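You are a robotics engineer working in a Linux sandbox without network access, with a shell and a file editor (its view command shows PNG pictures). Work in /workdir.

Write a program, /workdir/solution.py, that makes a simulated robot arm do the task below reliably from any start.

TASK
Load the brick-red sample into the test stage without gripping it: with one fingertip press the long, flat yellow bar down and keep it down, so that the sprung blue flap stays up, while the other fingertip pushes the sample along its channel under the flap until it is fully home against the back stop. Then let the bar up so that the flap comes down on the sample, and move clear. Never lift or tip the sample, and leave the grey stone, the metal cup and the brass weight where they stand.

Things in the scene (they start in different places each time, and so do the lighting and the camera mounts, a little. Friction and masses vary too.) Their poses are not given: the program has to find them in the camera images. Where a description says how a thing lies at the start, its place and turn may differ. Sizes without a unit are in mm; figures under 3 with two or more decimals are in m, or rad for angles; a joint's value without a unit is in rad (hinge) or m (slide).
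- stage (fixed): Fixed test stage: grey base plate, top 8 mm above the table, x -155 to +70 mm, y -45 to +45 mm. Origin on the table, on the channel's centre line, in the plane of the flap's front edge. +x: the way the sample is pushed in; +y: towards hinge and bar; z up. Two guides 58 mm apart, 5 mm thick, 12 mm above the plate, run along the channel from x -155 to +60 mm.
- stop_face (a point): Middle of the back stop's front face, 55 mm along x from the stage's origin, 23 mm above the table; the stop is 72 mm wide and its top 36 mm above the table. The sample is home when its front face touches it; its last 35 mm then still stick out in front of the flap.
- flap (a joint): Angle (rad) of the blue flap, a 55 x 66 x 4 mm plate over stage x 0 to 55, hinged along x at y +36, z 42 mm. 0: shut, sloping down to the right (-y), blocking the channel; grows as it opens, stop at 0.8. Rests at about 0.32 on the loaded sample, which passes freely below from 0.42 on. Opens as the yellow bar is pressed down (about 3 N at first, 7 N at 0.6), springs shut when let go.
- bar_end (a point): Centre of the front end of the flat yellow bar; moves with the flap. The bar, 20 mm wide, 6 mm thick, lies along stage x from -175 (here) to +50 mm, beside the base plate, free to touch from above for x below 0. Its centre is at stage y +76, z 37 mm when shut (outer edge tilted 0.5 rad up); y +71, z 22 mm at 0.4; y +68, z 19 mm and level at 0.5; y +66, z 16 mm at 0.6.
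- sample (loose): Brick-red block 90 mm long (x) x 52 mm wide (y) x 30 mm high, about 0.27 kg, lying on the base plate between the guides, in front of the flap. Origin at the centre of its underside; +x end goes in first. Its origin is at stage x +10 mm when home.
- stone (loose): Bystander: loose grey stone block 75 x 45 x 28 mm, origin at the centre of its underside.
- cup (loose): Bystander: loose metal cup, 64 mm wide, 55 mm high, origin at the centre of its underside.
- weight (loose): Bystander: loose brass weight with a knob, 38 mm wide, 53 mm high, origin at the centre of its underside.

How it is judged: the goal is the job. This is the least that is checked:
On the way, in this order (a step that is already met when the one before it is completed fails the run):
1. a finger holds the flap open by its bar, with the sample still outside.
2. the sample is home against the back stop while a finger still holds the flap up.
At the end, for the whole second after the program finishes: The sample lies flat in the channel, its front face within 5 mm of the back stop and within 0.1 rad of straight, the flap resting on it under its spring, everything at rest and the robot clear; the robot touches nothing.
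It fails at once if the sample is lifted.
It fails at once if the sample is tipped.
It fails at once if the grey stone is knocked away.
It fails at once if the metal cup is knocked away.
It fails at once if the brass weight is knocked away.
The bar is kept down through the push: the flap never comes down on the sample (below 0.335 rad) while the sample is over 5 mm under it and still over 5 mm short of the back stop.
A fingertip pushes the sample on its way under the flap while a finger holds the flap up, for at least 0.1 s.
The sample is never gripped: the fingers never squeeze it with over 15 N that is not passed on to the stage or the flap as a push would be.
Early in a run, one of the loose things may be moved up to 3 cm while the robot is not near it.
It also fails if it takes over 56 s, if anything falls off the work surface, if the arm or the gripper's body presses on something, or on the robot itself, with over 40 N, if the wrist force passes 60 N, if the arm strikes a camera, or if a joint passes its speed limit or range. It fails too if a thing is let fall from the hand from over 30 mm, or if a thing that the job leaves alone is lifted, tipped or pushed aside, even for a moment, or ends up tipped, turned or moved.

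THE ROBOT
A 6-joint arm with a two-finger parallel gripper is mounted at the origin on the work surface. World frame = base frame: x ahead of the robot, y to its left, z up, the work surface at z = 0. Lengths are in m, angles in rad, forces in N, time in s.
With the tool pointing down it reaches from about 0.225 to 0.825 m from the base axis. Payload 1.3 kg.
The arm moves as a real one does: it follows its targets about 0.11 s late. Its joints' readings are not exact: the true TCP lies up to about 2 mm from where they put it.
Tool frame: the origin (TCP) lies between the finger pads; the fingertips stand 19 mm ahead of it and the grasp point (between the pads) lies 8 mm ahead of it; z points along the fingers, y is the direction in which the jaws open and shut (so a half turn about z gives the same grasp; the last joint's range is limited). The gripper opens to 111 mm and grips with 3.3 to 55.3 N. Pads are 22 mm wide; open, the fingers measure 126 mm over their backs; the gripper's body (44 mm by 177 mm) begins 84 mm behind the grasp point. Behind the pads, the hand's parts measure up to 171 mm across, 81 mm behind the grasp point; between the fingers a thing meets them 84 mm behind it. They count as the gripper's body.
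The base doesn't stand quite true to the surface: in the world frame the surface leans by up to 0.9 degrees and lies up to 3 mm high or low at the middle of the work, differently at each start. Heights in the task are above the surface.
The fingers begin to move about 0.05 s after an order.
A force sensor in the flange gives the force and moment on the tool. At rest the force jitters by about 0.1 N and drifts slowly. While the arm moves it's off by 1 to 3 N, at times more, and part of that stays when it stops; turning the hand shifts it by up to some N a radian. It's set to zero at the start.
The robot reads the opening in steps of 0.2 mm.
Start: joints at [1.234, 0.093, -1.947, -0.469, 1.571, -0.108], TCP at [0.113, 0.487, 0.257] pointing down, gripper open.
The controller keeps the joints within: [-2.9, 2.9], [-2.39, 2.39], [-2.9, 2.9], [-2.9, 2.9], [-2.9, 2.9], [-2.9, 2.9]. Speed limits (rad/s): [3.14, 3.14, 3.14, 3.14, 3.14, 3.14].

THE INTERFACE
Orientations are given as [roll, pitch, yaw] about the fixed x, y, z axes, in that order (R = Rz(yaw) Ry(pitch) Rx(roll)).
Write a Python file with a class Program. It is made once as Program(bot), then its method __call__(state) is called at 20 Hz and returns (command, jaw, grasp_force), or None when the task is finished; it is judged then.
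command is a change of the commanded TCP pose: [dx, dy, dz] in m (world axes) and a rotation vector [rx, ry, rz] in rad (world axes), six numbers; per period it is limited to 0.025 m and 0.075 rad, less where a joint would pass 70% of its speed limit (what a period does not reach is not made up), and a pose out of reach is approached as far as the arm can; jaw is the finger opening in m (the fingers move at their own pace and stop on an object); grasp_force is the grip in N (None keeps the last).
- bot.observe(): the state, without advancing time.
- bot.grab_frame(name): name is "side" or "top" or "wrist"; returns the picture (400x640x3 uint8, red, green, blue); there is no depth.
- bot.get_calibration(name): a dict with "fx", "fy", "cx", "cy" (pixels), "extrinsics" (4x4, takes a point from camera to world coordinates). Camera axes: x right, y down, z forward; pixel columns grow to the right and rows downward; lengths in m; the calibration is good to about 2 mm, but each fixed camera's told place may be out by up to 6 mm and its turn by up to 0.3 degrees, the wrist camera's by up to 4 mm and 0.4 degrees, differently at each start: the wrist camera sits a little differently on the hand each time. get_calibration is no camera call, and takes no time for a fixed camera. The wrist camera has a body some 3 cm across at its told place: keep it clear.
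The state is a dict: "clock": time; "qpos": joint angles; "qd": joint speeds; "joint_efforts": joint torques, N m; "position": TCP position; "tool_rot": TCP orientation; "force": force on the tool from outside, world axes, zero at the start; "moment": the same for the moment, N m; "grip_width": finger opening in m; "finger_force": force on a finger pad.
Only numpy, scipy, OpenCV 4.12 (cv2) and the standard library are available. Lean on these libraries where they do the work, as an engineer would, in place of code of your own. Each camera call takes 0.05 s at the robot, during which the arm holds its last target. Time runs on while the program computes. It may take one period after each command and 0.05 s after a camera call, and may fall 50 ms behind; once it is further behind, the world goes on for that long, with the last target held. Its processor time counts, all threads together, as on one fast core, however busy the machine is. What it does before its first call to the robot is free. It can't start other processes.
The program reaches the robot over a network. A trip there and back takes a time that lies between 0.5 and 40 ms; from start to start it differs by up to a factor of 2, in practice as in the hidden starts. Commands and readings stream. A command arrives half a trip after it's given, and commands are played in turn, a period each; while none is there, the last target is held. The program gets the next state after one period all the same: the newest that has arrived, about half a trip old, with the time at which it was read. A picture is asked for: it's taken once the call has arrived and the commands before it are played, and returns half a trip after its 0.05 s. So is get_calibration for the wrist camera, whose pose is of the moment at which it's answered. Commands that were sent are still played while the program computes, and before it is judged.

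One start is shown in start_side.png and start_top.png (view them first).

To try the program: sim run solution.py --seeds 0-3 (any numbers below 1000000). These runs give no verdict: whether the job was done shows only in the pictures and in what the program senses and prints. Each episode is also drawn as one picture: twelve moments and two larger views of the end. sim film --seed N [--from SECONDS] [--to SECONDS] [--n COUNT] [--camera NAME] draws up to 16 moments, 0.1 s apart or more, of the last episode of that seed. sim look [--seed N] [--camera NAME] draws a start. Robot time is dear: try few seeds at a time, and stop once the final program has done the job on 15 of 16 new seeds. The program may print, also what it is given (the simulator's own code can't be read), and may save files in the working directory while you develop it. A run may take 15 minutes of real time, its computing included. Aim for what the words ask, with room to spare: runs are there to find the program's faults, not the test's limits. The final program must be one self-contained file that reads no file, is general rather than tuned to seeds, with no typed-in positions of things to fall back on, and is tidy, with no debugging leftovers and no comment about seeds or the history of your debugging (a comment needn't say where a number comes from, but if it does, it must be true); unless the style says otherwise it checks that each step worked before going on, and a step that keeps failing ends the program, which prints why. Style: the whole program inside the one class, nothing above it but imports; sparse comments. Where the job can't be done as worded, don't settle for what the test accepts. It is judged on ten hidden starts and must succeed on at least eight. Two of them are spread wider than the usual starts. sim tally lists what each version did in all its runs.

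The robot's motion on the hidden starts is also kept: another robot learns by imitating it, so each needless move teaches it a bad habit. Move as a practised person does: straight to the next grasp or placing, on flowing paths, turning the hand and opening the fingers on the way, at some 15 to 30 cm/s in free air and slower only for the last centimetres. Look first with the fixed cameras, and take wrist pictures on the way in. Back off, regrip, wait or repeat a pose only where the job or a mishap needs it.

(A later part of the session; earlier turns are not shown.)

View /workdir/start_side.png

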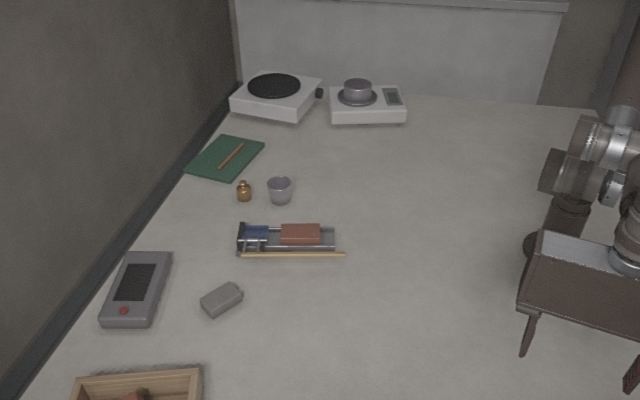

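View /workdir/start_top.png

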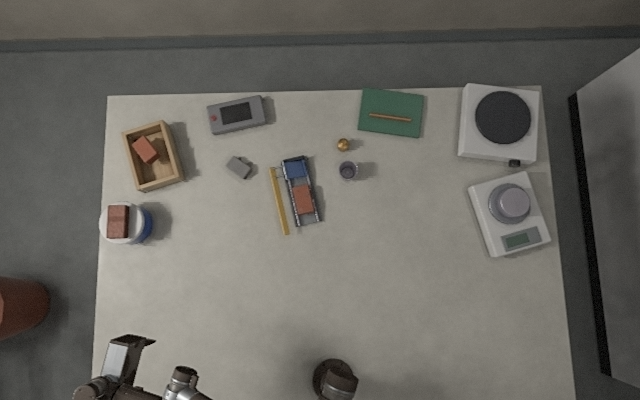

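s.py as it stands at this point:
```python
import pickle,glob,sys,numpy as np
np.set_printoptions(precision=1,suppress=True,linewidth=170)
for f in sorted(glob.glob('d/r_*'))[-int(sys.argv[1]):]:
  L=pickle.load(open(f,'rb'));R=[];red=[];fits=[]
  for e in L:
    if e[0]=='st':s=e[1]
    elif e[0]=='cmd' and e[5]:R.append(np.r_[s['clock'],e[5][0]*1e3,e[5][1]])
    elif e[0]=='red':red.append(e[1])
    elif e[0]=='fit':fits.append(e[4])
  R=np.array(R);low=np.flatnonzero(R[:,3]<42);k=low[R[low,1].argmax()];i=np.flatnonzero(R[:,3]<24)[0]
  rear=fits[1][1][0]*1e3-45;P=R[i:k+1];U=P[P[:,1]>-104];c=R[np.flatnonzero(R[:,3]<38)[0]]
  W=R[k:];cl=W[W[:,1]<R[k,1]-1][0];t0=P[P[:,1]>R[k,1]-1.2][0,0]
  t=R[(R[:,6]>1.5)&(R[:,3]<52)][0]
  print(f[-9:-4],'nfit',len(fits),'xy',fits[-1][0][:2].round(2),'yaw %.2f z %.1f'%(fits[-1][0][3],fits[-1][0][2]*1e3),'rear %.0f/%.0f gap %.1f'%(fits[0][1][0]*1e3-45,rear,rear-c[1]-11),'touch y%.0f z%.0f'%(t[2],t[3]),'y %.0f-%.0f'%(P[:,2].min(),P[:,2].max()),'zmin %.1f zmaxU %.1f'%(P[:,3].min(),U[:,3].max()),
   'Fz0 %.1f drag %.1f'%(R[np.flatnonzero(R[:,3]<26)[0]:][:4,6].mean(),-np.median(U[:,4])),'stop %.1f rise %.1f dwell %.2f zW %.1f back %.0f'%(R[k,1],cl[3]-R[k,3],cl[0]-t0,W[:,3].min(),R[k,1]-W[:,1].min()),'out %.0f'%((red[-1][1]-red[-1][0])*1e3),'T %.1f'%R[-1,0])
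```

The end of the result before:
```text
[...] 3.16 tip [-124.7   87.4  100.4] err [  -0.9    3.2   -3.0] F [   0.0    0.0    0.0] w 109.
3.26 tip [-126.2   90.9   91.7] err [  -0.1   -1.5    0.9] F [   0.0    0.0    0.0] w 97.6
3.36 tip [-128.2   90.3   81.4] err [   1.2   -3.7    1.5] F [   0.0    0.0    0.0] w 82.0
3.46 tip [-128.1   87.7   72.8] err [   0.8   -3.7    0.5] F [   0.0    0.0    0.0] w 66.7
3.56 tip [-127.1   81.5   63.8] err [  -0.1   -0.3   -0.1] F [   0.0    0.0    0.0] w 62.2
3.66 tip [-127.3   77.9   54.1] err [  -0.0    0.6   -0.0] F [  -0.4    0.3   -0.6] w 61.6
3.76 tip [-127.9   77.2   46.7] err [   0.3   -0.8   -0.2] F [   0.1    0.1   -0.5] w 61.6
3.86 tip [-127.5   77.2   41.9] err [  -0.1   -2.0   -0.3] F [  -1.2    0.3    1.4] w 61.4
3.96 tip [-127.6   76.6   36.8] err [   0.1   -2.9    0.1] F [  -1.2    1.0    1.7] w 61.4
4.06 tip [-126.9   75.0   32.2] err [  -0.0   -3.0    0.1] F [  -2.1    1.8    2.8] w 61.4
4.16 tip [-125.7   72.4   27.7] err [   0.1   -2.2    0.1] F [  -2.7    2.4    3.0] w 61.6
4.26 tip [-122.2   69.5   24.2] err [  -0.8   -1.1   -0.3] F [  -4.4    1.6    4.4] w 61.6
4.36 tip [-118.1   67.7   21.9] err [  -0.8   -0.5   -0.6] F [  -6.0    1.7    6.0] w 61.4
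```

```bash
cd /workdir; cat solution.py; awk 'length>120' solution.py
```

```bash
cd /workdir; for s in $(seq 500 535); do sim look --seed $s --camera top; done | awk '{print $2}' > looks.txt; cat > t3.py <<'E'
import pickle,glob,cv2,numpy as np
from solution import Program
np.set_printoptions(precision=3,suppress=True)
c=pickle.load(open(sorted(glob.glob('d/p_*'))[0],'rb'))['top'][1];p=Program(None)
for f in open('looks.txt').read().split():
    m=p.colour_maps(cv2.imread(f)[...,::-1]);r=p.search_stage(m,c);print(f[-11:],r is not None and p.fit(m,c,r,[.02,.02,.0005,.1]))
class B:
    def __init__(s,L):s.L=L
    def grab_frame(s,n):return [e[2] for e in s.L if e[0]=='img' and e[1]==n][0]
    def get_calibration(s,n):return [e[2] for e in s.L if e[0]=='cal' and e[1]==n][0]
    def observe(s):return [e[1] for e in s.L if e[0]=='obs'][0]
for f in sorted(glob.glob('d/r_*'))[:16]:
    p=Program(B(pickle.load(open(f,'rb'))));p.calibrate_wrist();print(p.wrist['extrinsics'][:3,3]*1e3,end=' ')
E
python3 t3.py
```

```text
import itertools

import cv2
import numpy as np
from scipy.interpolate import BPoly
from scipy.ndimage import gaussian_filter1d, map_coordinates
from scipy.optimize import least_squares
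from scipy.spatial.transform import Rotation, Slerp


class Program:
    """Holds the yellow bar down with one fingertip and pushes the sample home with the other."""

    DT = 0.05
    LAG = 0.18                        # from giving a command to reading the arm there
    FEEDBACK = 0.6
    UP = np.array([0.0, 0.0, 1.0])
    ACCEL = 0.5
    OPEN = 0.111
    TIP = 0.019                       # fingertips ahead of the TCP
    FINGER_HALF_WIDTH = 0.011
    FINGER_THICKNESS = 0.0075

    START_JOINTS = np.array([1.234, 0.093, -1.947, -0.469, 1.571, -0.108])
    # Each joint's axis, the link after it, and how far its target must lead before it breaks free.
    AXES = np.array([[0, 0, 1], [0, 1, 0], [0, -1, 0], [0, 1, 0], [0, 0, 1], [0, -1, 0]])
    LINKS = np.array([[0, 0, 0.206], [0, 0, 0.411], [0, 0, 0.337], [0, 0.054, 0.158], [0, -0.205, 0], [0, 0, 0]])
    STICTION = np.array([0.0055, 0.004, 0.0055, 0.004, 0.0, 0.0])

    # Stage frame.
    HINGE = np.array([0.0, 0.036, 0.042])
    BAR_FRONT, BAR_BACK = -0.175, 0.050
    SAMPLE_HALF = 0.045
    HOME = 0.010
    HOLD_ANGLE = 0.55
    SPAN = 0.069                      # between the two fingertips' centres
    GAP = 0.007                       # left behind the sample on the way down
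    LOOK_DISTANCE = 0.058
    ATTEMPTS = 3

    class Failure(Exception):
        pass

    def __init__(self, bot):
        self.bot = bot
        self.jaw = self.OPEN
        self.speed = 0.0
        self.trail = []
        self.slack = np.zeros(6)
        self.kick = np.zeros(6)
        self.correction = np.zeros(6)
        self.script = self.job()

    def __call__(self, state):
        self.state = state
        try:
            return next(self.script), self.jaw, 40.0
        except StopIteration:
            return None
        except self.Failure as why:
            print("Stopped:", why)
            return None

    # ---- geometry ----

    @staticmethod
    def frame(position, rotation):
        matrix = np.eye(4)
        matrix[:3, :3], matrix[:3, 3] = rotation.as_matrix(), position
        return matrix

    def tool_frame(self, state):
        return self.frame(state["position"], Rotation.from_euler("xyz", state["tool_rot"]))

    @staticmethod
    def place(pose, points):
        """Points of a level frame at pose (x, y, z, yaw), in its parent frame."""
        c, s = np.cos(pose[3]), np.sin(pose[3])
        return np.asarray(points) @ np.array([[c, s, 0], [-s, c, 0], [0, 0, 1]]) + pose[:3]

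    def to_stage(self, point):
        return self.place([0, 0, 0, -self.stage[3]], point - self.stage[:3])

    def on_bar(self, angle, points):
        """Stage coordinates of points given along, across and above the bar's centre line."""
        level = np.asarray(points) + [0.0, 0.0324, -0.0233]
        return Rotation.from_rotvec([0.5 - angle, 0, 0]).apply(level) + self.HINGE

    @staticmethod
    def project(camera, points):
        pose = camera["extrinsics"]
        local = (points - pose[:3, 3]) @ pose[:3, :3]
        return local[..., :2] / local[..., 2:] * [camera["fx"], camera["fy"]] + [camera["cx"], camera["cy"]]

    @staticmethod
    def back_project(camera, pixel, height):
        pose = camera["extrinsics"]
        ray = pose[:3, :3] @ [(pixel[0] - camera["cx"]) / camera["fx"], (pixel[1] - camera["cy"]) / camera["fy"], 1]
        return pose[:3, 3] + ray * (height - pose[2, 3]) / ray[2]

    # ---- vision ----

    @staticmethod
    def colour_maps(image):
        smooth = cv2.GaussianBlur(image.astype(np.float32), (0, 0), 0.7)
        table = np.median(smooth[::8, ::8].reshape(-1, 3), axis=0)
        r, g, b = cv2.split(smooth / table)
        total = r + g + b + 0.1
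        return {"yellow": (g - b - np.maximum(r - g - (g - b), 0)) / total,
                "red": (r - g - np.maximum(g - b, 0)) / total,
                "blue": (b - r) / total,
                "warm": r - b}

    @staticmethod
    def read(values, pixels, outside=0.0):
        return map_coordinates(values, [pixels[..., 1], pixels[..., 0]], order=1, cval=outside)

    def search_stage(self, maps, camera):
        """Rough stage pose: a blue patch with a thin yellow line beside it and red in front of it."""
        along = np.linspace(self.BAR_FRONT + 0.01, self.BAR_BACK - 0.01, 20)
        lines = np.array([[[x, y, 0.038] for x in along] for y in (0.076, 0.050, 0.102, 0.0)])
        count, _, stats, centres = cv2.connectedComponentsWithStats((maps["blue"] > 0.08).astype(np.uint8))
        yaws = np.radians(np.arange(-180, 180, 1.5))
        turned = np.array([self.place([0, 0, 0, yaw], lines - [0.0275, 0, 0]) for yaw in yaws])
        best, pose = 0.03, None
        for k in range(1, count):
            if not 60 < stats[k, cv2.CC_STAT_AREA] < 2000:
                continue
            flap = self.back_project(camera, centres[k], 0.03) * [1, 1, 0]
            pixels = self.project(camera, turned + flap)
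            yellow = self.read(maps["yellow"], pixels[:, :3]).clip(0, 0.15).mean(axis=2)
            red = (self.read(maps["red"], pixels[:, 3]) > 0.04).sum(axis=1)
            score = (yellow[:, 0] - yellow[:, 1] - yellow[:, 2]) * (red >= 5)
            if score.max() > best:
                best, yaw = score.max(), yaws[score.argmax()]
                pose = np.append(self.place([*flap, yaw], [-0.0275, 0, 0]), yaw)
        return pose

    def align_to_bar(self, maps, camera, stage):
        """The stage pose shifted so that the bar, and its front end, lie on the yellow in the picture."""
        shifts = np.arange(-0.04, 0.04, 0.001)
        dx, dy = np.meshgrid(shifts, shifts, indexing="ij")
        points = np.dstack([self.BAR_FRONT + dx, 0.076 + dy, np.full_like(dx, 0.038)])
        yellow = self.read(maps["yellow"], self.project(camera, self.place(stage, points)))
        across = gaussian_filter1d(yellow[-15:].mean(axis=0), 6).argmax()
        along = gaussian_filter1d(gaussian_filter1d(yellow, 3, axis=1)[:, across], 3, order=1).argmax()
        return np.append(self.place(stage, [shifts[along], shifts[across], 0]), stage[3])

    def red_stretch(self, maps, camera, stage):
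        """Stage x of both ends of the innermost red stretch in the channel (a finger pad may show behind it)."""
        xs = np.arange(-0.19, 0.06, 0.001)
        points = np.array([[[x, y, 0.038] for x in xs] for y in (-0.01, 0.0, 0.01)])
        red = self.read(maps["red"], self.project(camera, self.place(stage, points))).mean(axis=0) > 0.03
        runs = np.flatnonzero(np.diff(np.r_[0, gaussian_filter1d(red * 1.0, 3) > 0.5, 0])).reshape(-1, 2)
        stretches = [(xs[first], xs[last - 1]) for first, last in runs if last - first >= 25]
        return stretches[-1] if stretches else None

    def outline(self, camera, pose, corners, top_only):
        """Points on a box's silhouette, in its own frame, and their outward normals in the picture."""
        pixels = self.project(camera, self.place(pose, corners))
        hull = cv2.convexHull(pixels.astype(np.float32), returnPoints=False).ravel()
        points, normals = [np.empty((0, 3))], [np.empty((0, 2))]
        for a, b in zip(hull, np.roll(hull, -1)):
            length = np.linalg.norm(corners[b] - corners[a])
            if length < 0.015 or top_only and not a % 2 == b % 2 == 1:
                continue
            share = np.linspace(0.15, 0.85, 10) if length < 0.1 else np.linspace(0.02, 0.98, 30)
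            edge = pixels[b] - pixels[a]
            points.append(corners[a] + np.outer(share, corners[b] - corners[a]))
            normals.append(np.tile([edge[1], -edge[0]] / np.linalg.norm(edge), (len(share), 1)))
        return np.vstack(points), np.vstack(normals)

    def find_edges(self, maps, pixels, normals, reach):
        """Where warm colour gives way to grey along each normal, and which of these are distinct."""
        steps = np.arange(-reach, reach + 0.1, 0.5)
        profiles = self.read(maps["warm"], pixels[:, None] + normals[:, None] * steps[:, None], np.nan)
        fall = np.nan_to_num(-gaussian_filter1d(profiles, 1.5, axis=1, order=1, mode="nearest"))
        peak = fall[:, 1:-1].argmax(axis=1) + 1
        before, top, after = (fall[np.arange(len(fall)), peak + k] for k in (-1, 0, 1))
        shift = 0.25 * (before - after) / np.minimum(before - 2 * top + after, -1e-6)
        distinct = (top > 0.015) & (top >= before) & (top >= after)
        return pixels + normals * (steps[peak] + shift)[:, None], distinct

    def fit(self, maps, camera, stage, spread):
        """Stage pose and sample pose (in the stage) that put the bar's and sample's outlines on the picture's."""
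        stage = self.align_to_bar(maps, camera, stage)
        stretch = self.red_stretch(maps, camera, stage)
        if stretch is None:
            return None
        sample = [stretch[0] + self.SAMPLE_HALF, 0, 0, 0]
        # Both boxes are drawn a little small, for their rounded edges.
        bar = self.on_bar(0.32 if sample[0] + self.SAMPLE_HALF > 0.01 else 0.0, list(
            itertools.product((self.BAR_FRONT, self.BAR_BACK), (-0.0094, 0.0094), (-0.0026, 0.0026))))
        block = np.array(list(itertools.product((-0.045, 0.045), (-0.026, 0.026), (0.008, 0.037))))
        guess = prior = np.r_[stage, sample]
        sigma = np.r_[spread, 0.02, 0.003, 1e-4, 0.05]
        scale = camera["fx"] / np.linalg.norm(camera["extrinsics"][:3, 3] - stage[:3])

        def pixels_of(p, bar_points, block_points):
            return self.project(camera, self.place(p[:4], np.vstack([bar_points, self.place(p[4:], block_points)])))

        for reach in (0.012, 0.005, 0.002):
            block_pose = np.append(self.place(guess[:4], guess[4:7]), guess[3] + guess[7])
            bar_points, bar_normals = self.outline(camera, guess[:4], bar, False)
            block_points, block_normals = self.outline(camera, block_pose, block, True)
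            normals = np.vstack([bar_normals, block_normals])
            edges, seen = self.find_edges(maps, pixels_of(guess, bar_points, block_points), normals,
                                          max(reach * scale, 3))
            seen[len(bar_points):] &= block_points[:, 0] + guess[4] < -0.003

            def misfit(p):
                return ((pixels_of(p, bar_points, block_points) - edges) * normals).sum(axis=1)[seen]

            guess = least_squares(lambda p: np.r_[misfit(p), (p - prior) / sigma], guess, loss="soft_l1",
                                  x_scale=sigma, ftol=1e-3, max_nfev=12).x
        good = np.flatnonzero(seen)[np.abs(misfit(guess)) < 1.5]
        if (good < len(bar_points)).sum() < 20 or (good >= len(bar_points)).sum() < 8:
            return None
        return guess[:4], guess[4:]

    def survey(self):
        for name in ("top", "side", "top"):
            maps, camera = self.colour_maps(self.bot.grab_frame(name)), self.bot.get_calibration(name)
            rough = self.search_stage(maps, camera)
            found = rough is not None and self.fit(maps, camera, rough, [0.02, 0.02, 0.0005, 0.1])
            if found:
                self.stage, self.sample = found
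                return
        raise self.Failure("the fixed cameras do not show the stage with its sample")

    def calibrate_wrist(self):
        """Corrects the wrist camera's told place on the hand by where it sees the open fingertips."""
        grey = self.bot.grab_frame("wrist").mean(axis=2).astype(np.float32)
        camera = dict(self.bot.get_calibration("wrist"))
        state = self.bot.observe()
        camera["extrinsics"] = np.linalg.inv(self.tool_frame(state)) @ camera["extrinsics"]
        self.wrist = camera
        side = state["grip_width"] / 2 + 0.0053
        tips = np.array([[self.FINGER_HALF_WIDTH, y, self.TIP] for y in (-side, side)])
        seen = []
        for u, v in self.project(camera, tips).round().astype(int) - 25:
            patch = cv2.resize(grey[v:v + 50, u:u + 50], None, fx=4, fy=4)
            dark = patch < 0.55 * np.median(patch[:20]) + 0.45 * np.percentile(patch, 10)
            row = np.argmax(dark.sum(axis=1) > 12)
            if not 0 < row < 190 or not dark[row + 3].any():
                return
            seen.append([u + (np.flatnonzero(dark[row + 3]).mean() + 0.5) / 4 - 0.5, v + row / 4 - 0.5])

        def moved(p):
            return {**camera, "extrinsics": camera["extrinsics"] @ self.frame(p[:3], Rotation.from_rotvec(p[3:]))}

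        sigma = np.repeat([0.002, 0.003], 3)
        best = least_squares(lambda p: np.r_[(self.project(moved(p), tips) - seen).ravel() / 0.4, p / sigma],
                             np.zeros(6), x_scale=sigma)
        if best.cost < 12:
            self.wrist = moved(best.x)

    def wrist_picture(self):
        before = self.state
        image = self.bot.grab_frame("wrist")
        after = self.state = self.bot.observe()
        share = np.clip(1 - self.DT / max(after["clock"] - before["clock"], self.DT), 0, 1)
        hand = self.tool_frame(after)
        hand[:3, 3] = before["position"] + share * (after["position"] - before["position"])
        return self.colour_maps(image), {**self.wrist, "extrinsics": hand @ self.wrist["extrinsics"]}

    def look(self):
        """Refines the stage and the sample from a wrist picture; returns how far that moves the hand's aim."""
        aim = self.look_pose()
        for _ in range(3):
            found = self.fit(*self.wrist_picture(), self.stage, [0.01, 0.01, 0.004, 0.03])
            if found:
                self.stage, self.sample = found
                return np.linalg.norm((self.look_pose() - aim)[:2])
            yield from self.hold(0.2)
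        raise self.Failure("the wrist camera does not show the bar and the sample")

    # ---- hand poses ----

    def start_x(self):
        """Stage x at which the pushing fingertip comes down."""
        return self.sample[0] - self.SAMPLE_HALF - self.GAP - self.FINGER_HALF_WIDTH

    def lead(self):
        """How far the bar's fingertip must run ahead of the pushing one to stay on the bar."""
        return max(self.BAR_FRONT + 0.006 - self.start_x(), 0.0)

    def hand_rotation(self):
        return Rotation.from_euler("xyz", [np.pi, 0, self.stage[3] - np.arctan(self.lead() / self.SPAN)])

    def tip_pose(self, x, y, z):
        """TCP position with the pushing fingertip at stage x and the bar's fingertip at stage y and z."""
        return self.place(self.stage, [x + self.lead() / 2, y - self.SPAN / 2, z + self.TIP])

    def slant(self):
        """The hand comes down from the bar's side, so that the base joint need not reverse on the way."""
        return self.place([0, 0, 0, self.stage[3]], [0, 0.3, 1])

    def look_pose(self):
        return self.press_pose(self.start_x(), 0) + self.LOOK_DISTANCE * self.slant()

    def press_pose(self, x, angle):
        """TCP position at which the fingertip holds the bar at this angle."""
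        _, y, z = self.on_bar(angle, [0, 0, 0])
        return self.tip_pose(x, y - 0.0005, z + 0.003 + self.FINGER_THICKNESS / 2 * abs(np.tan(0.5 - angle)))

    def fingertips(self):
        """Measured stage x of the pushing fingertip, and stage y and z of the bar's."""
        tips = self.tool_frame(self.state) @ [0, 0, self.TIP, 1]
        return self.to_stage(tips[:3]) + [-self.lead() / 2, self.SPAN / 2, 0]

    def force(self):
        """Force on the hand in the stage's axes, from the reading taken just above the bar."""
        return self.place([0, 0, 0, -self.stage[3]], self.state["force"] - self.force_zero)

    # ---- motion ----

    def jacobian(self):
        rotation, point, axes, origins = Rotation.identity(), np.zeros(3), [], []
        for axis, link, angle in zip(self.AXES, self.LINKS, self.state["qpos"]):
            axes.append(rotation.apply(axis))
            origins.append(point)
            rotation = rotation * Rotation.from_rotvec(axis * angle)
            point = point + rotation.apply(link)
        return np.hstack([np.cross(axes, point - np.array(origins)), axes]).T

    def take_up_slack(self, command):
        """Extra motion that carries a reversing joint across its friction band, and fades as the servo takes over."""
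        jacobian, before = self.jacobian(), self.slack
        self.slack = np.clip(before + 5 * np.linalg.solve(jacobian, command), -self.STICTION, self.STICTION)
        change = self.slack - before - 0.1 * self.kick
        self.kick += change
        return jacobian @ change

    def step_to(self, position, rotation):
        """One command towards the target, with allowance for friction and a share of the tracking error."""
        now = self.state["clock"]
        self.trail = self.trail[-10:] or [(now - self.DT, self.position, self.rotation)]
        self.trail.append((now, position, rotation))
        times, positions, rotations = zip(*self.trail)
        due = max(now - self.LAG, times[0])
        turned = Slerp(times, Rotation.concatenate(rotations))(due)
        self.error = np.r_[[np.interp(due, times, axis) for axis in np.transpose(positions)] - self.state["position"],
                           (turned * Rotation.from_euler("xyz", self.state["tool_rot"]).inv()).as_rotvec()]
        command = np.r_[position - self.position, (rotation * self.rotation.inv()).as_rotvec()]
        self.position, self.rotation = position, rotation
        change = 0.5 * (self.FEEDBACK * self.error.clip(-0.015, 0.015) - self.correction)
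        self.correction += change
        return command + self.take_up_slack(command) + change

    def follow(self, controls, top_speed, end_speed=0.0, until=None, brake=ACCEL):
        """Moves along a Bezier curve from the present target, turning the hand on the way; True if cut short."""
        path = BPoly(np.array([self.position, *controls])[:, None], [0, 1])(np.linspace(0, 1, 100))
        arc = np.r_[0, np.linalg.norm(np.diff(path, axis=0), axis=1).cumsum()]
        start = self.rotation
        turn = (self.hand_rotation() * start.inv()).as_rotvec()
        half_step = brake * self.DT / 2
        done = 0.0
        while done < arc[-1] - max(end_speed * self.DT / 2, 1e-4):
            braking = np.sqrt((end_speed + half_step) ** 2 + 2 * brake * (arc[-1] - done)) - half_step
            self.speed = min(self.speed + self.ACCEL * self.DT, top_speed, braking)
            done = min(done + self.speed * self.DT, arc[-1])
            share = min(1.08 * done / arc[-1], 1.0)
            yield self.step_to(np.array([np.interp(done, arc, axis) for axis in path.T]),
                               Rotation.from_rotvec(turn * share * (1.5 - 0.5 * share ** 2)) * start)
            if until and until():
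                self.speed = 0.0
                return True
        self.speed = min(self.speed, end_speed)
        return False

    def hold(self, seconds, until=None):
        for _ in range(round(seconds / self.DT)):
            if until and until():
                return True
            self.speed = 0.0
            yield self.step_to(self.position, self.rotation)
        return False

    # ---- the job ----

    def come_down(self):
        """From the looking height to just above the bar, closing the fingers to their working span."""
        if (yield from self.look()) > 0.02:
            yield from self.follow([self.look_pose()], 0.15)
            yield from self.hold(0.15)
            yield from self.look()
        self.jaw = np.hypot(self.SPAN, self.lead()) - self.FINGER_THICKNESS
        above = self.press_pose(self.start_x(), 0) + 0.005 * self.slant()
        yield from self.follow([self.position - 0.01 * self.slant(), above + 0.025 * self.slant(), above], 0.10, 0.05)

        def lined_up():
            behind, beside, _ = self.place([0, 0, 0, -self.stage[3]], self.error[:3])
            return behind > -0.004 and abs(beside) < 0.006 and abs(self.state["grip_width"] - self.jaw) < 0.006

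        if not (yield from self.hold(2.0, lined_up)):
            return "the fingers did not line up over the bar"
        self.force_zero = self.state["force"]

    def press_and_push(self, angle):
        """Presses the bar along its arc, then slides along it until the sample meets the stop."""
        x = self.start_x()
        home = self.HOME - self.SAMPLE_HALF - self.FINGER_HALF_WIDTH
        support, drag = [], []

        def jammed():
            return -self.force()[0] > 20 or np.linalg.norm(self.force()) > 32

        def bar_missed():
            return len(support) >= 4 and np.mean(support[:4]) < 1.5

        def sliding_fails():
            drag.append(-self.force()[0])
            if self.fingertips()[2] < 0.026:
                support.append(self.force()[2])
            return jammed() or bar_missed()

        def at_stop():
            margin = 4 if self.fingertips()[0] > home - 0.003 else 9
            return -self.force()[0] > max(np.median(drag[-8:]), 5) + margin

        # The press curves into the push, and is complete while the sample is still well short of the flap.
        nose = self.sample[0] + self.SAMPLE_HALF
        pressed = x + np.clip(self.GAP - nose - 0.012, 0.002, 0.016)
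        arc = [self.press_pose(x, 0.4 * angle), self.press_pose(x, angle), self.press_pose(pressed, angle)]
        if (yield from self.follow(arc, 0.05, 0.05, lambda: np.linalg.norm(self.force()) > 20)):
            return "the fingers met something hard on the way down"
        near = self.press_pose(max(home - 0.006, pressed + 0.002), angle)
        if (yield from self.follow([near], 0.08, 0.016, sliding_fails)):
            return "the fingertip missed the bar" if bar_missed() else "the sample jammed in the channel"
        if not (yield from self.follow([self.press_pose(home + 0.015, angle)], 0.016, until=at_stop)):
            return "the back stop was not felt"

    def withdraw(self):
        """Gets off the sample's face before rising, so as not to drag it up, and lets the bar up gently."""
        x = self.fingertips()[0]
        back, outward = self.place([0, 0, 0, self.stage[3]], [[-1.0, 0, 0], [0, 1.0, 0]])
        overrun = np.clip((self.state["position"] - self.position) @ back, 0.0, 0.015)
        # The drag on the bar turns a level retreat into a rise, so aim a little down.
        away = back - 0.3 * self.UP
        yield self.step_to(self.position + overrun * back + 0.003 * away - 0.001 * self.UP, self.rotation)
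        self.speed = 0.03
        yield from self.follow([self.position + 0.012 * away], 0.03, 0.03, lambda: self.fingertips()[0] < x - 0.001)
        self.speed = 0.03
        yield from self.follow([self.position + 0.004 * outward + 0.018 * self.UP], 0.07, 0.07)
        yield from self.follow([np.append(self.position[:2], self.look_pose()[2])], 0.2)

    def check_loaded(self):
        """A sample that is home shows 35 mm of its length in front of the flap."""
        stretch = self.red_stretch(*self.wrist_picture(), self.stage)
        if stretch is None:
            raise self.Failure("the sample is no longer seen in the channel")
        rear, front = stretch
        self.sample[0] = rear + self.SAMPLE_HALF
        if front - rear > self.SAMPLE_HALF - self.HOME + 0.004:
            return "the sample is not home"

    def job(self):
        self.survey()
        self.calibrate_wrist()
        self.state = self.bot.observe()
        # Commands count from the start pose, from which the arm has sagged a little.
        sag = self.jacobian() @ (self.START_JOINTS - self.state["qpos"])
        self.position = self.state["position"] + sag[:3]
        self.rotation = Rotation.from_rotvec(sag[3:]) * Rotation.from_euler("xyz", self.state["tool_rot"])
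        aim = self.look_pose()
        yield from self.follow([aim + 0.13 * self.slant(), aim + 0.09 * self.slant(), aim], 0.29, 0.08, brake=0.18)
        for attempt in range(self.ATTEMPTS):
            if attempt:
                self.jaw = self.OPEN
                yield from self.follow([self.look_pose()], 0.15)
                yield from self.hold(0.3)
            angle = self.HOLD_ANGLE + 0.05 * attempt
            trouble = (yield from self.come_down()) or (yield from self.press_and_push(angle))
            yield from self.withdraw()
            unloaded = self.check_loaded()
            if not unloaded:
                print("The sample is home under the flap.")
                return
            print(f"Attempt {attempt + 1}: {trouble or unloaded}.")
        raise self.Failure(f"the sample is not loaded after {self.ATTEMPTS} attempts")
```

```text
/look_8.png (array([ 0.584,  0.06 , -0.   , -0.055]), array([-0.082,  0.   ,  0.   ,  0.002]))
/look_9.png (array([ 0.641, -0.061, -0.   ,  0.039]), array([-0.068, -0.001,  0.   ,  0.006]))
look_10.png (array([ 0.661,  0.086, -0.   , -0.023]), array([-0.08 , -0.001, -0.   , -0.003]))
look_11.png (array([0.601, 0.048, 0.   , 0.048]), array([-0.067, -0.001,  0.   , -0.015]))
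look_12.png (array([ 0.616, -0.188,  0.   ,  0.152]), array([-0.066, -0.001,  0.   , -0.   ]))
look_13.png (array([0.64 , 0.099, 0.   , 0.368]), array([-0.07 , -0.002,  0.   , -0.006]))
look_14.png (array([ 0.609,  0.064, -0.   , -0.093]), array([-0.079, -0.   ,  0.   , -0.011]))
look_15.png (array([ 0.623, -0.191,  0.   ,  0.016]), array([-0.097, -0.002,  0.   , -0.008]))
look_16.png (array([ 0.553, -0.007, -0.   , -0.235]), array([-0.086, -0.   ,  0.   , -0.004]))
look_17.png (array([0.543, 0.202, 0.   , 0.095]), array([-0.064, -0.002, -0.   , -0.008]))
look_18.png (array([ 0.618, -0.013, -0.   , -0.064]), array([-0.097, -0.002,  0.   , -0.002]))
look_19.png (array([ 0.672, -0.018,  0.   ,  0.311]), array([-0.077, -0.002,  0.   , -0.01 ]))
look_20.png (array([ 0.569,  0.201, -0.   , -0.18 ]), array([-0.09 , -0.001, -0.   , -0.004]))
look_21.png (array([ 0.644,  0.021, -0.   , -0.036]), array([-0.091, -0.001,  0.   , -0.004]))
look_22.png (array([ 0.57 ,  0.045,  0.   , -0.044]), array([-0.07 , -0.   , -0.   , -0.011]))
look_23.png (array([ 0.628, -0.095, -0.   ,  0.324]), array([-0.072, -0.001,  0.   , -0.012]))
look_24.png (array([ 0.606,  0.102, -0.   , -0.   ]), array([-0.075, -0.   ,  0.   , -0.006]))
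look_25.png (array([ 0.602, -0.021,  0.   , -0.247]), array([-0.06 , -0.   ,  0.   ,  0.006]))
look_26.png (array([0.672, 0.062, 0.   , 0.164]), array([-0.087, -0.001,  0.   , -0.011]))
look_27.png (array([ 0.605, -0.153, -0.   , -0.003]), array([-0.088,  0.001, -0.   , -0.009]))
look_28.png (array([ 0.675, -0.01 ,  0.   , -0.11 ]), array([-0.074, -0.001,  0.   , -0.018]))
look_29.png (array([ 0.59 , -0.097, -0.   , -0.272]), array([-0.07 , -0.001,  0.   , -0.018]))
look_30.png (array([ 0.617, -0.037, -0.   , -0.174]), array([-0.064, -0.002,  0.   , -0.016]))
look_31.png (array([ 0.604,  0.118, -0.   ,  0.103]), array([-0.074, -0.   , -0.   , -0.004]))
look_32.png (array([ 0.623,  0.024, -0.   , -0.128]), array([-0.073, -0.   ,  0.   , -0.007]))
look_33.png (array([ 0.614, -0.214, -0.   , -0.262]), array([-0.078, -0.001,  0.   , -0.006]))
look_34.png (array([ 0.619, -0.2  ,  0.   ,  0.259]), array([-0.079, -0.003,  0.   , -0.001]))
look_35.png (array([ 0.632,  0.112, -0.   ,  0.046]), array([-0.083, -0.   ,  0.   ,  0.002]))
look_36.png (array([ 0.647, -0.165,  0.   , -0.207]), array([-0.069, -0.001,  0.   , -0.009]))
look_37.png (array([ 0.649, -0.095, -0.   , -0.167]), array([-0.064, -0.001,  0.   , -0.001]))
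look_38.png (array([ 0.621, -0.17 , -0.   ,  0.041]), array([-0.086,  0.001, -0.   , -0.007]))
look_39.png (array([ 0.583,  0.228, -0.   ,  0.241]), array([-0.085, -0.001, -0.   , -0.003]))
look_40.png (array([ 0.605, -0.055,  0.   ,  0.315]), array([-0.071, -0.002,  0.   , -0.001]))
look_41.png (array([ 0.601,  0.132,  0.   , -0.133]), array([-0.089, -0.001, -0.   ,  0.001]))
look_42.png (array([0.62 , 0.047, 0.   , 0.364]), array([-0.083, -0.004,  0.   , -0.011]))
look_43.png (array([ 0.594,  0.009, -0.   ,  0.117]), array([-0.085, -0.002,  0.   , -0.018]))
[  78.233   -3.845 -146.129] [  78.843   -7.358 -145.884] [  79.411   -7.063 -147.451] [  78.843   -7.358 -145.884] [  78.233   -3.845 -146.129] [  78.233   -3.845 -146.129] [  76.622   -6.421 -145.389] [  79.411   -7.063 -147.451] [  76.073   -6.345 -149.614] [  74.065   -7.379 -148.162] [  76.915   -5.457 -145.928] [  77.771   -5.405 -146.019] [  76.954   -7.559 -143.902] [  76.915   -5.457 -145.928] [  76.954   -7.559 -143.902] [  77.771   -5.405 -146.019]
```

```bash
cd /workdir; python3 - <<'E'
s=open('solution.py').read()
s=s.replace('''        now = self.state["clock"]
        self.trail = self.trail[-10:] or [(now - self.DT, self.position, self.rotation)]
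''','''        self.trail = self.trail[-10:] or [(self.state["clock"] - self.DT, self.position, self.rotation)]
        now = max(self.state["clock"], self.trail[-1][0] + 0.001)
''')
s=s.replace("    LOOK_DISTANCE = 0.058\n","    LOOK_DISTANCE = 0.058             # fingertips above the bar at the wrist picture\n")
open('solution.py','w').write(s)
E
cat solution.py wrap.py > dev.py; cat solution.py wrap.py f1.py > dev1.py; sim run dev1.py --seeds 4 | grep -v workdir; for s in 512 525-526 531 507; do sim run dev.py --seeds $s | grep -v workdir; done; python3 s.py 5
```

```text
seed 4: ran (12.2 s)
  peaks (forces smoothed over 0.04 s; joint_speed as a share of its limit): {'wrist_N': 45.2, 'joint_speed': 0.29}
  printed:
    Attempt 1: the sample jammed in the channel.
    The sample is home under the flap.
1 run
seed 512: ran (8.36 s)
  peaks (forces smoothed over 0.04 s; joint_speed as a share of its limit): {'wrist_N': 16.47, 'joint_speed': 0.29}
  printed:
    The sample is home under the flap.
1 run
seed 525: ran (9.17 s)
  peaks (forces smoothed over 0.04 s; joint_speed as a share of its limit): {'wrist_N': 18.3, 'joint_speed': 0.26}
  printed:
    The sample is home under the flap.
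seed 526: ran (9.5 s)
  peaks (forces smoothed over 0.04 s; joint_speed as a share of its limit): {'wrist_N': 22.64, 'joint_speed': 0.28}
  printed:
    The sample is home under the flap.
2 run
seed 531: ran (8.17 s)
  peaks (forces smoothed over 0.04 s; joint_speed as a share of its limit): {'wrist_N': 16.83, 'joint_speed': 0.2}
  printed:
    The sample is home under the flap.
1 run
seed 507: ran (9.36 s)
  peaks (forces smoothed over 0.04 s; joint_speed as a share of its limit): {'wrist_N': 19.26, 'joint_speed': 0.27}
  printed:
    The sample is home under the flap.
1 run
36887 nfit 2 xy [0.6 0.2] yaw -0.19 z -3.3 rear -135/-137 gap 6.3 touch y76 z40 y 70-72 zmin 18.7 zmaxU 19.1 Fz0 6.6 drag 6.1 stop -46.1 rise 1.1 dwell 0.30 zW 18.7 back 13 out 35 T 7.0
42137 nfit 2 xy [ 0.6 -0.2] yaw -0.29 z -3.8 rear -124/-125 gap 5.7 touch y78 z43 y 65-68 zmin 19.3 zmaxU 20.0 Fz0 5.6 drag 6.7 stop -46.7 rise 0.8 dwell 0.45 zW 19.3 back 18 out 36 T 7.8
91930 nfit 2 xy [ 0.6 -0.2] yaw 0.28 z -3.5 rear -126/-127 gap 5.8 touch y76 z42 y 62-66 zmin 19.7 zmaxU 20.9 Fz0 5.8 drag 8.7 stop -47.9 rise 6.7 dwell 0.90 zW 19.9 back 17 out 37 T 8.1
45618 nfit 2 xy [0.6 0.2] yaw 0.20 z -0.3 rear -130/-132 gap 6.5 touch y76 z38 y 67-69 zmin 19.0 zmaxU 19.3 Fz0 5.3 drag 7.0 stop -46.4 rise 1.0 dwell 0.45 zW 19.0 back 17 out 34 T 6.8
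91448 nfit 2 xy [ 0.6 -0.2] yaw -0.00 z -1.7 rear -143/-143 gap 6.7 touch y73 z40 y 66-68 zmin 19.4 zmaxU 19.8 Fz0 7.4 drag 7.7 stop -46.9 rise 2.4 dwell 0.60 zW 19.4 back 19 out 36 T 7.9
```

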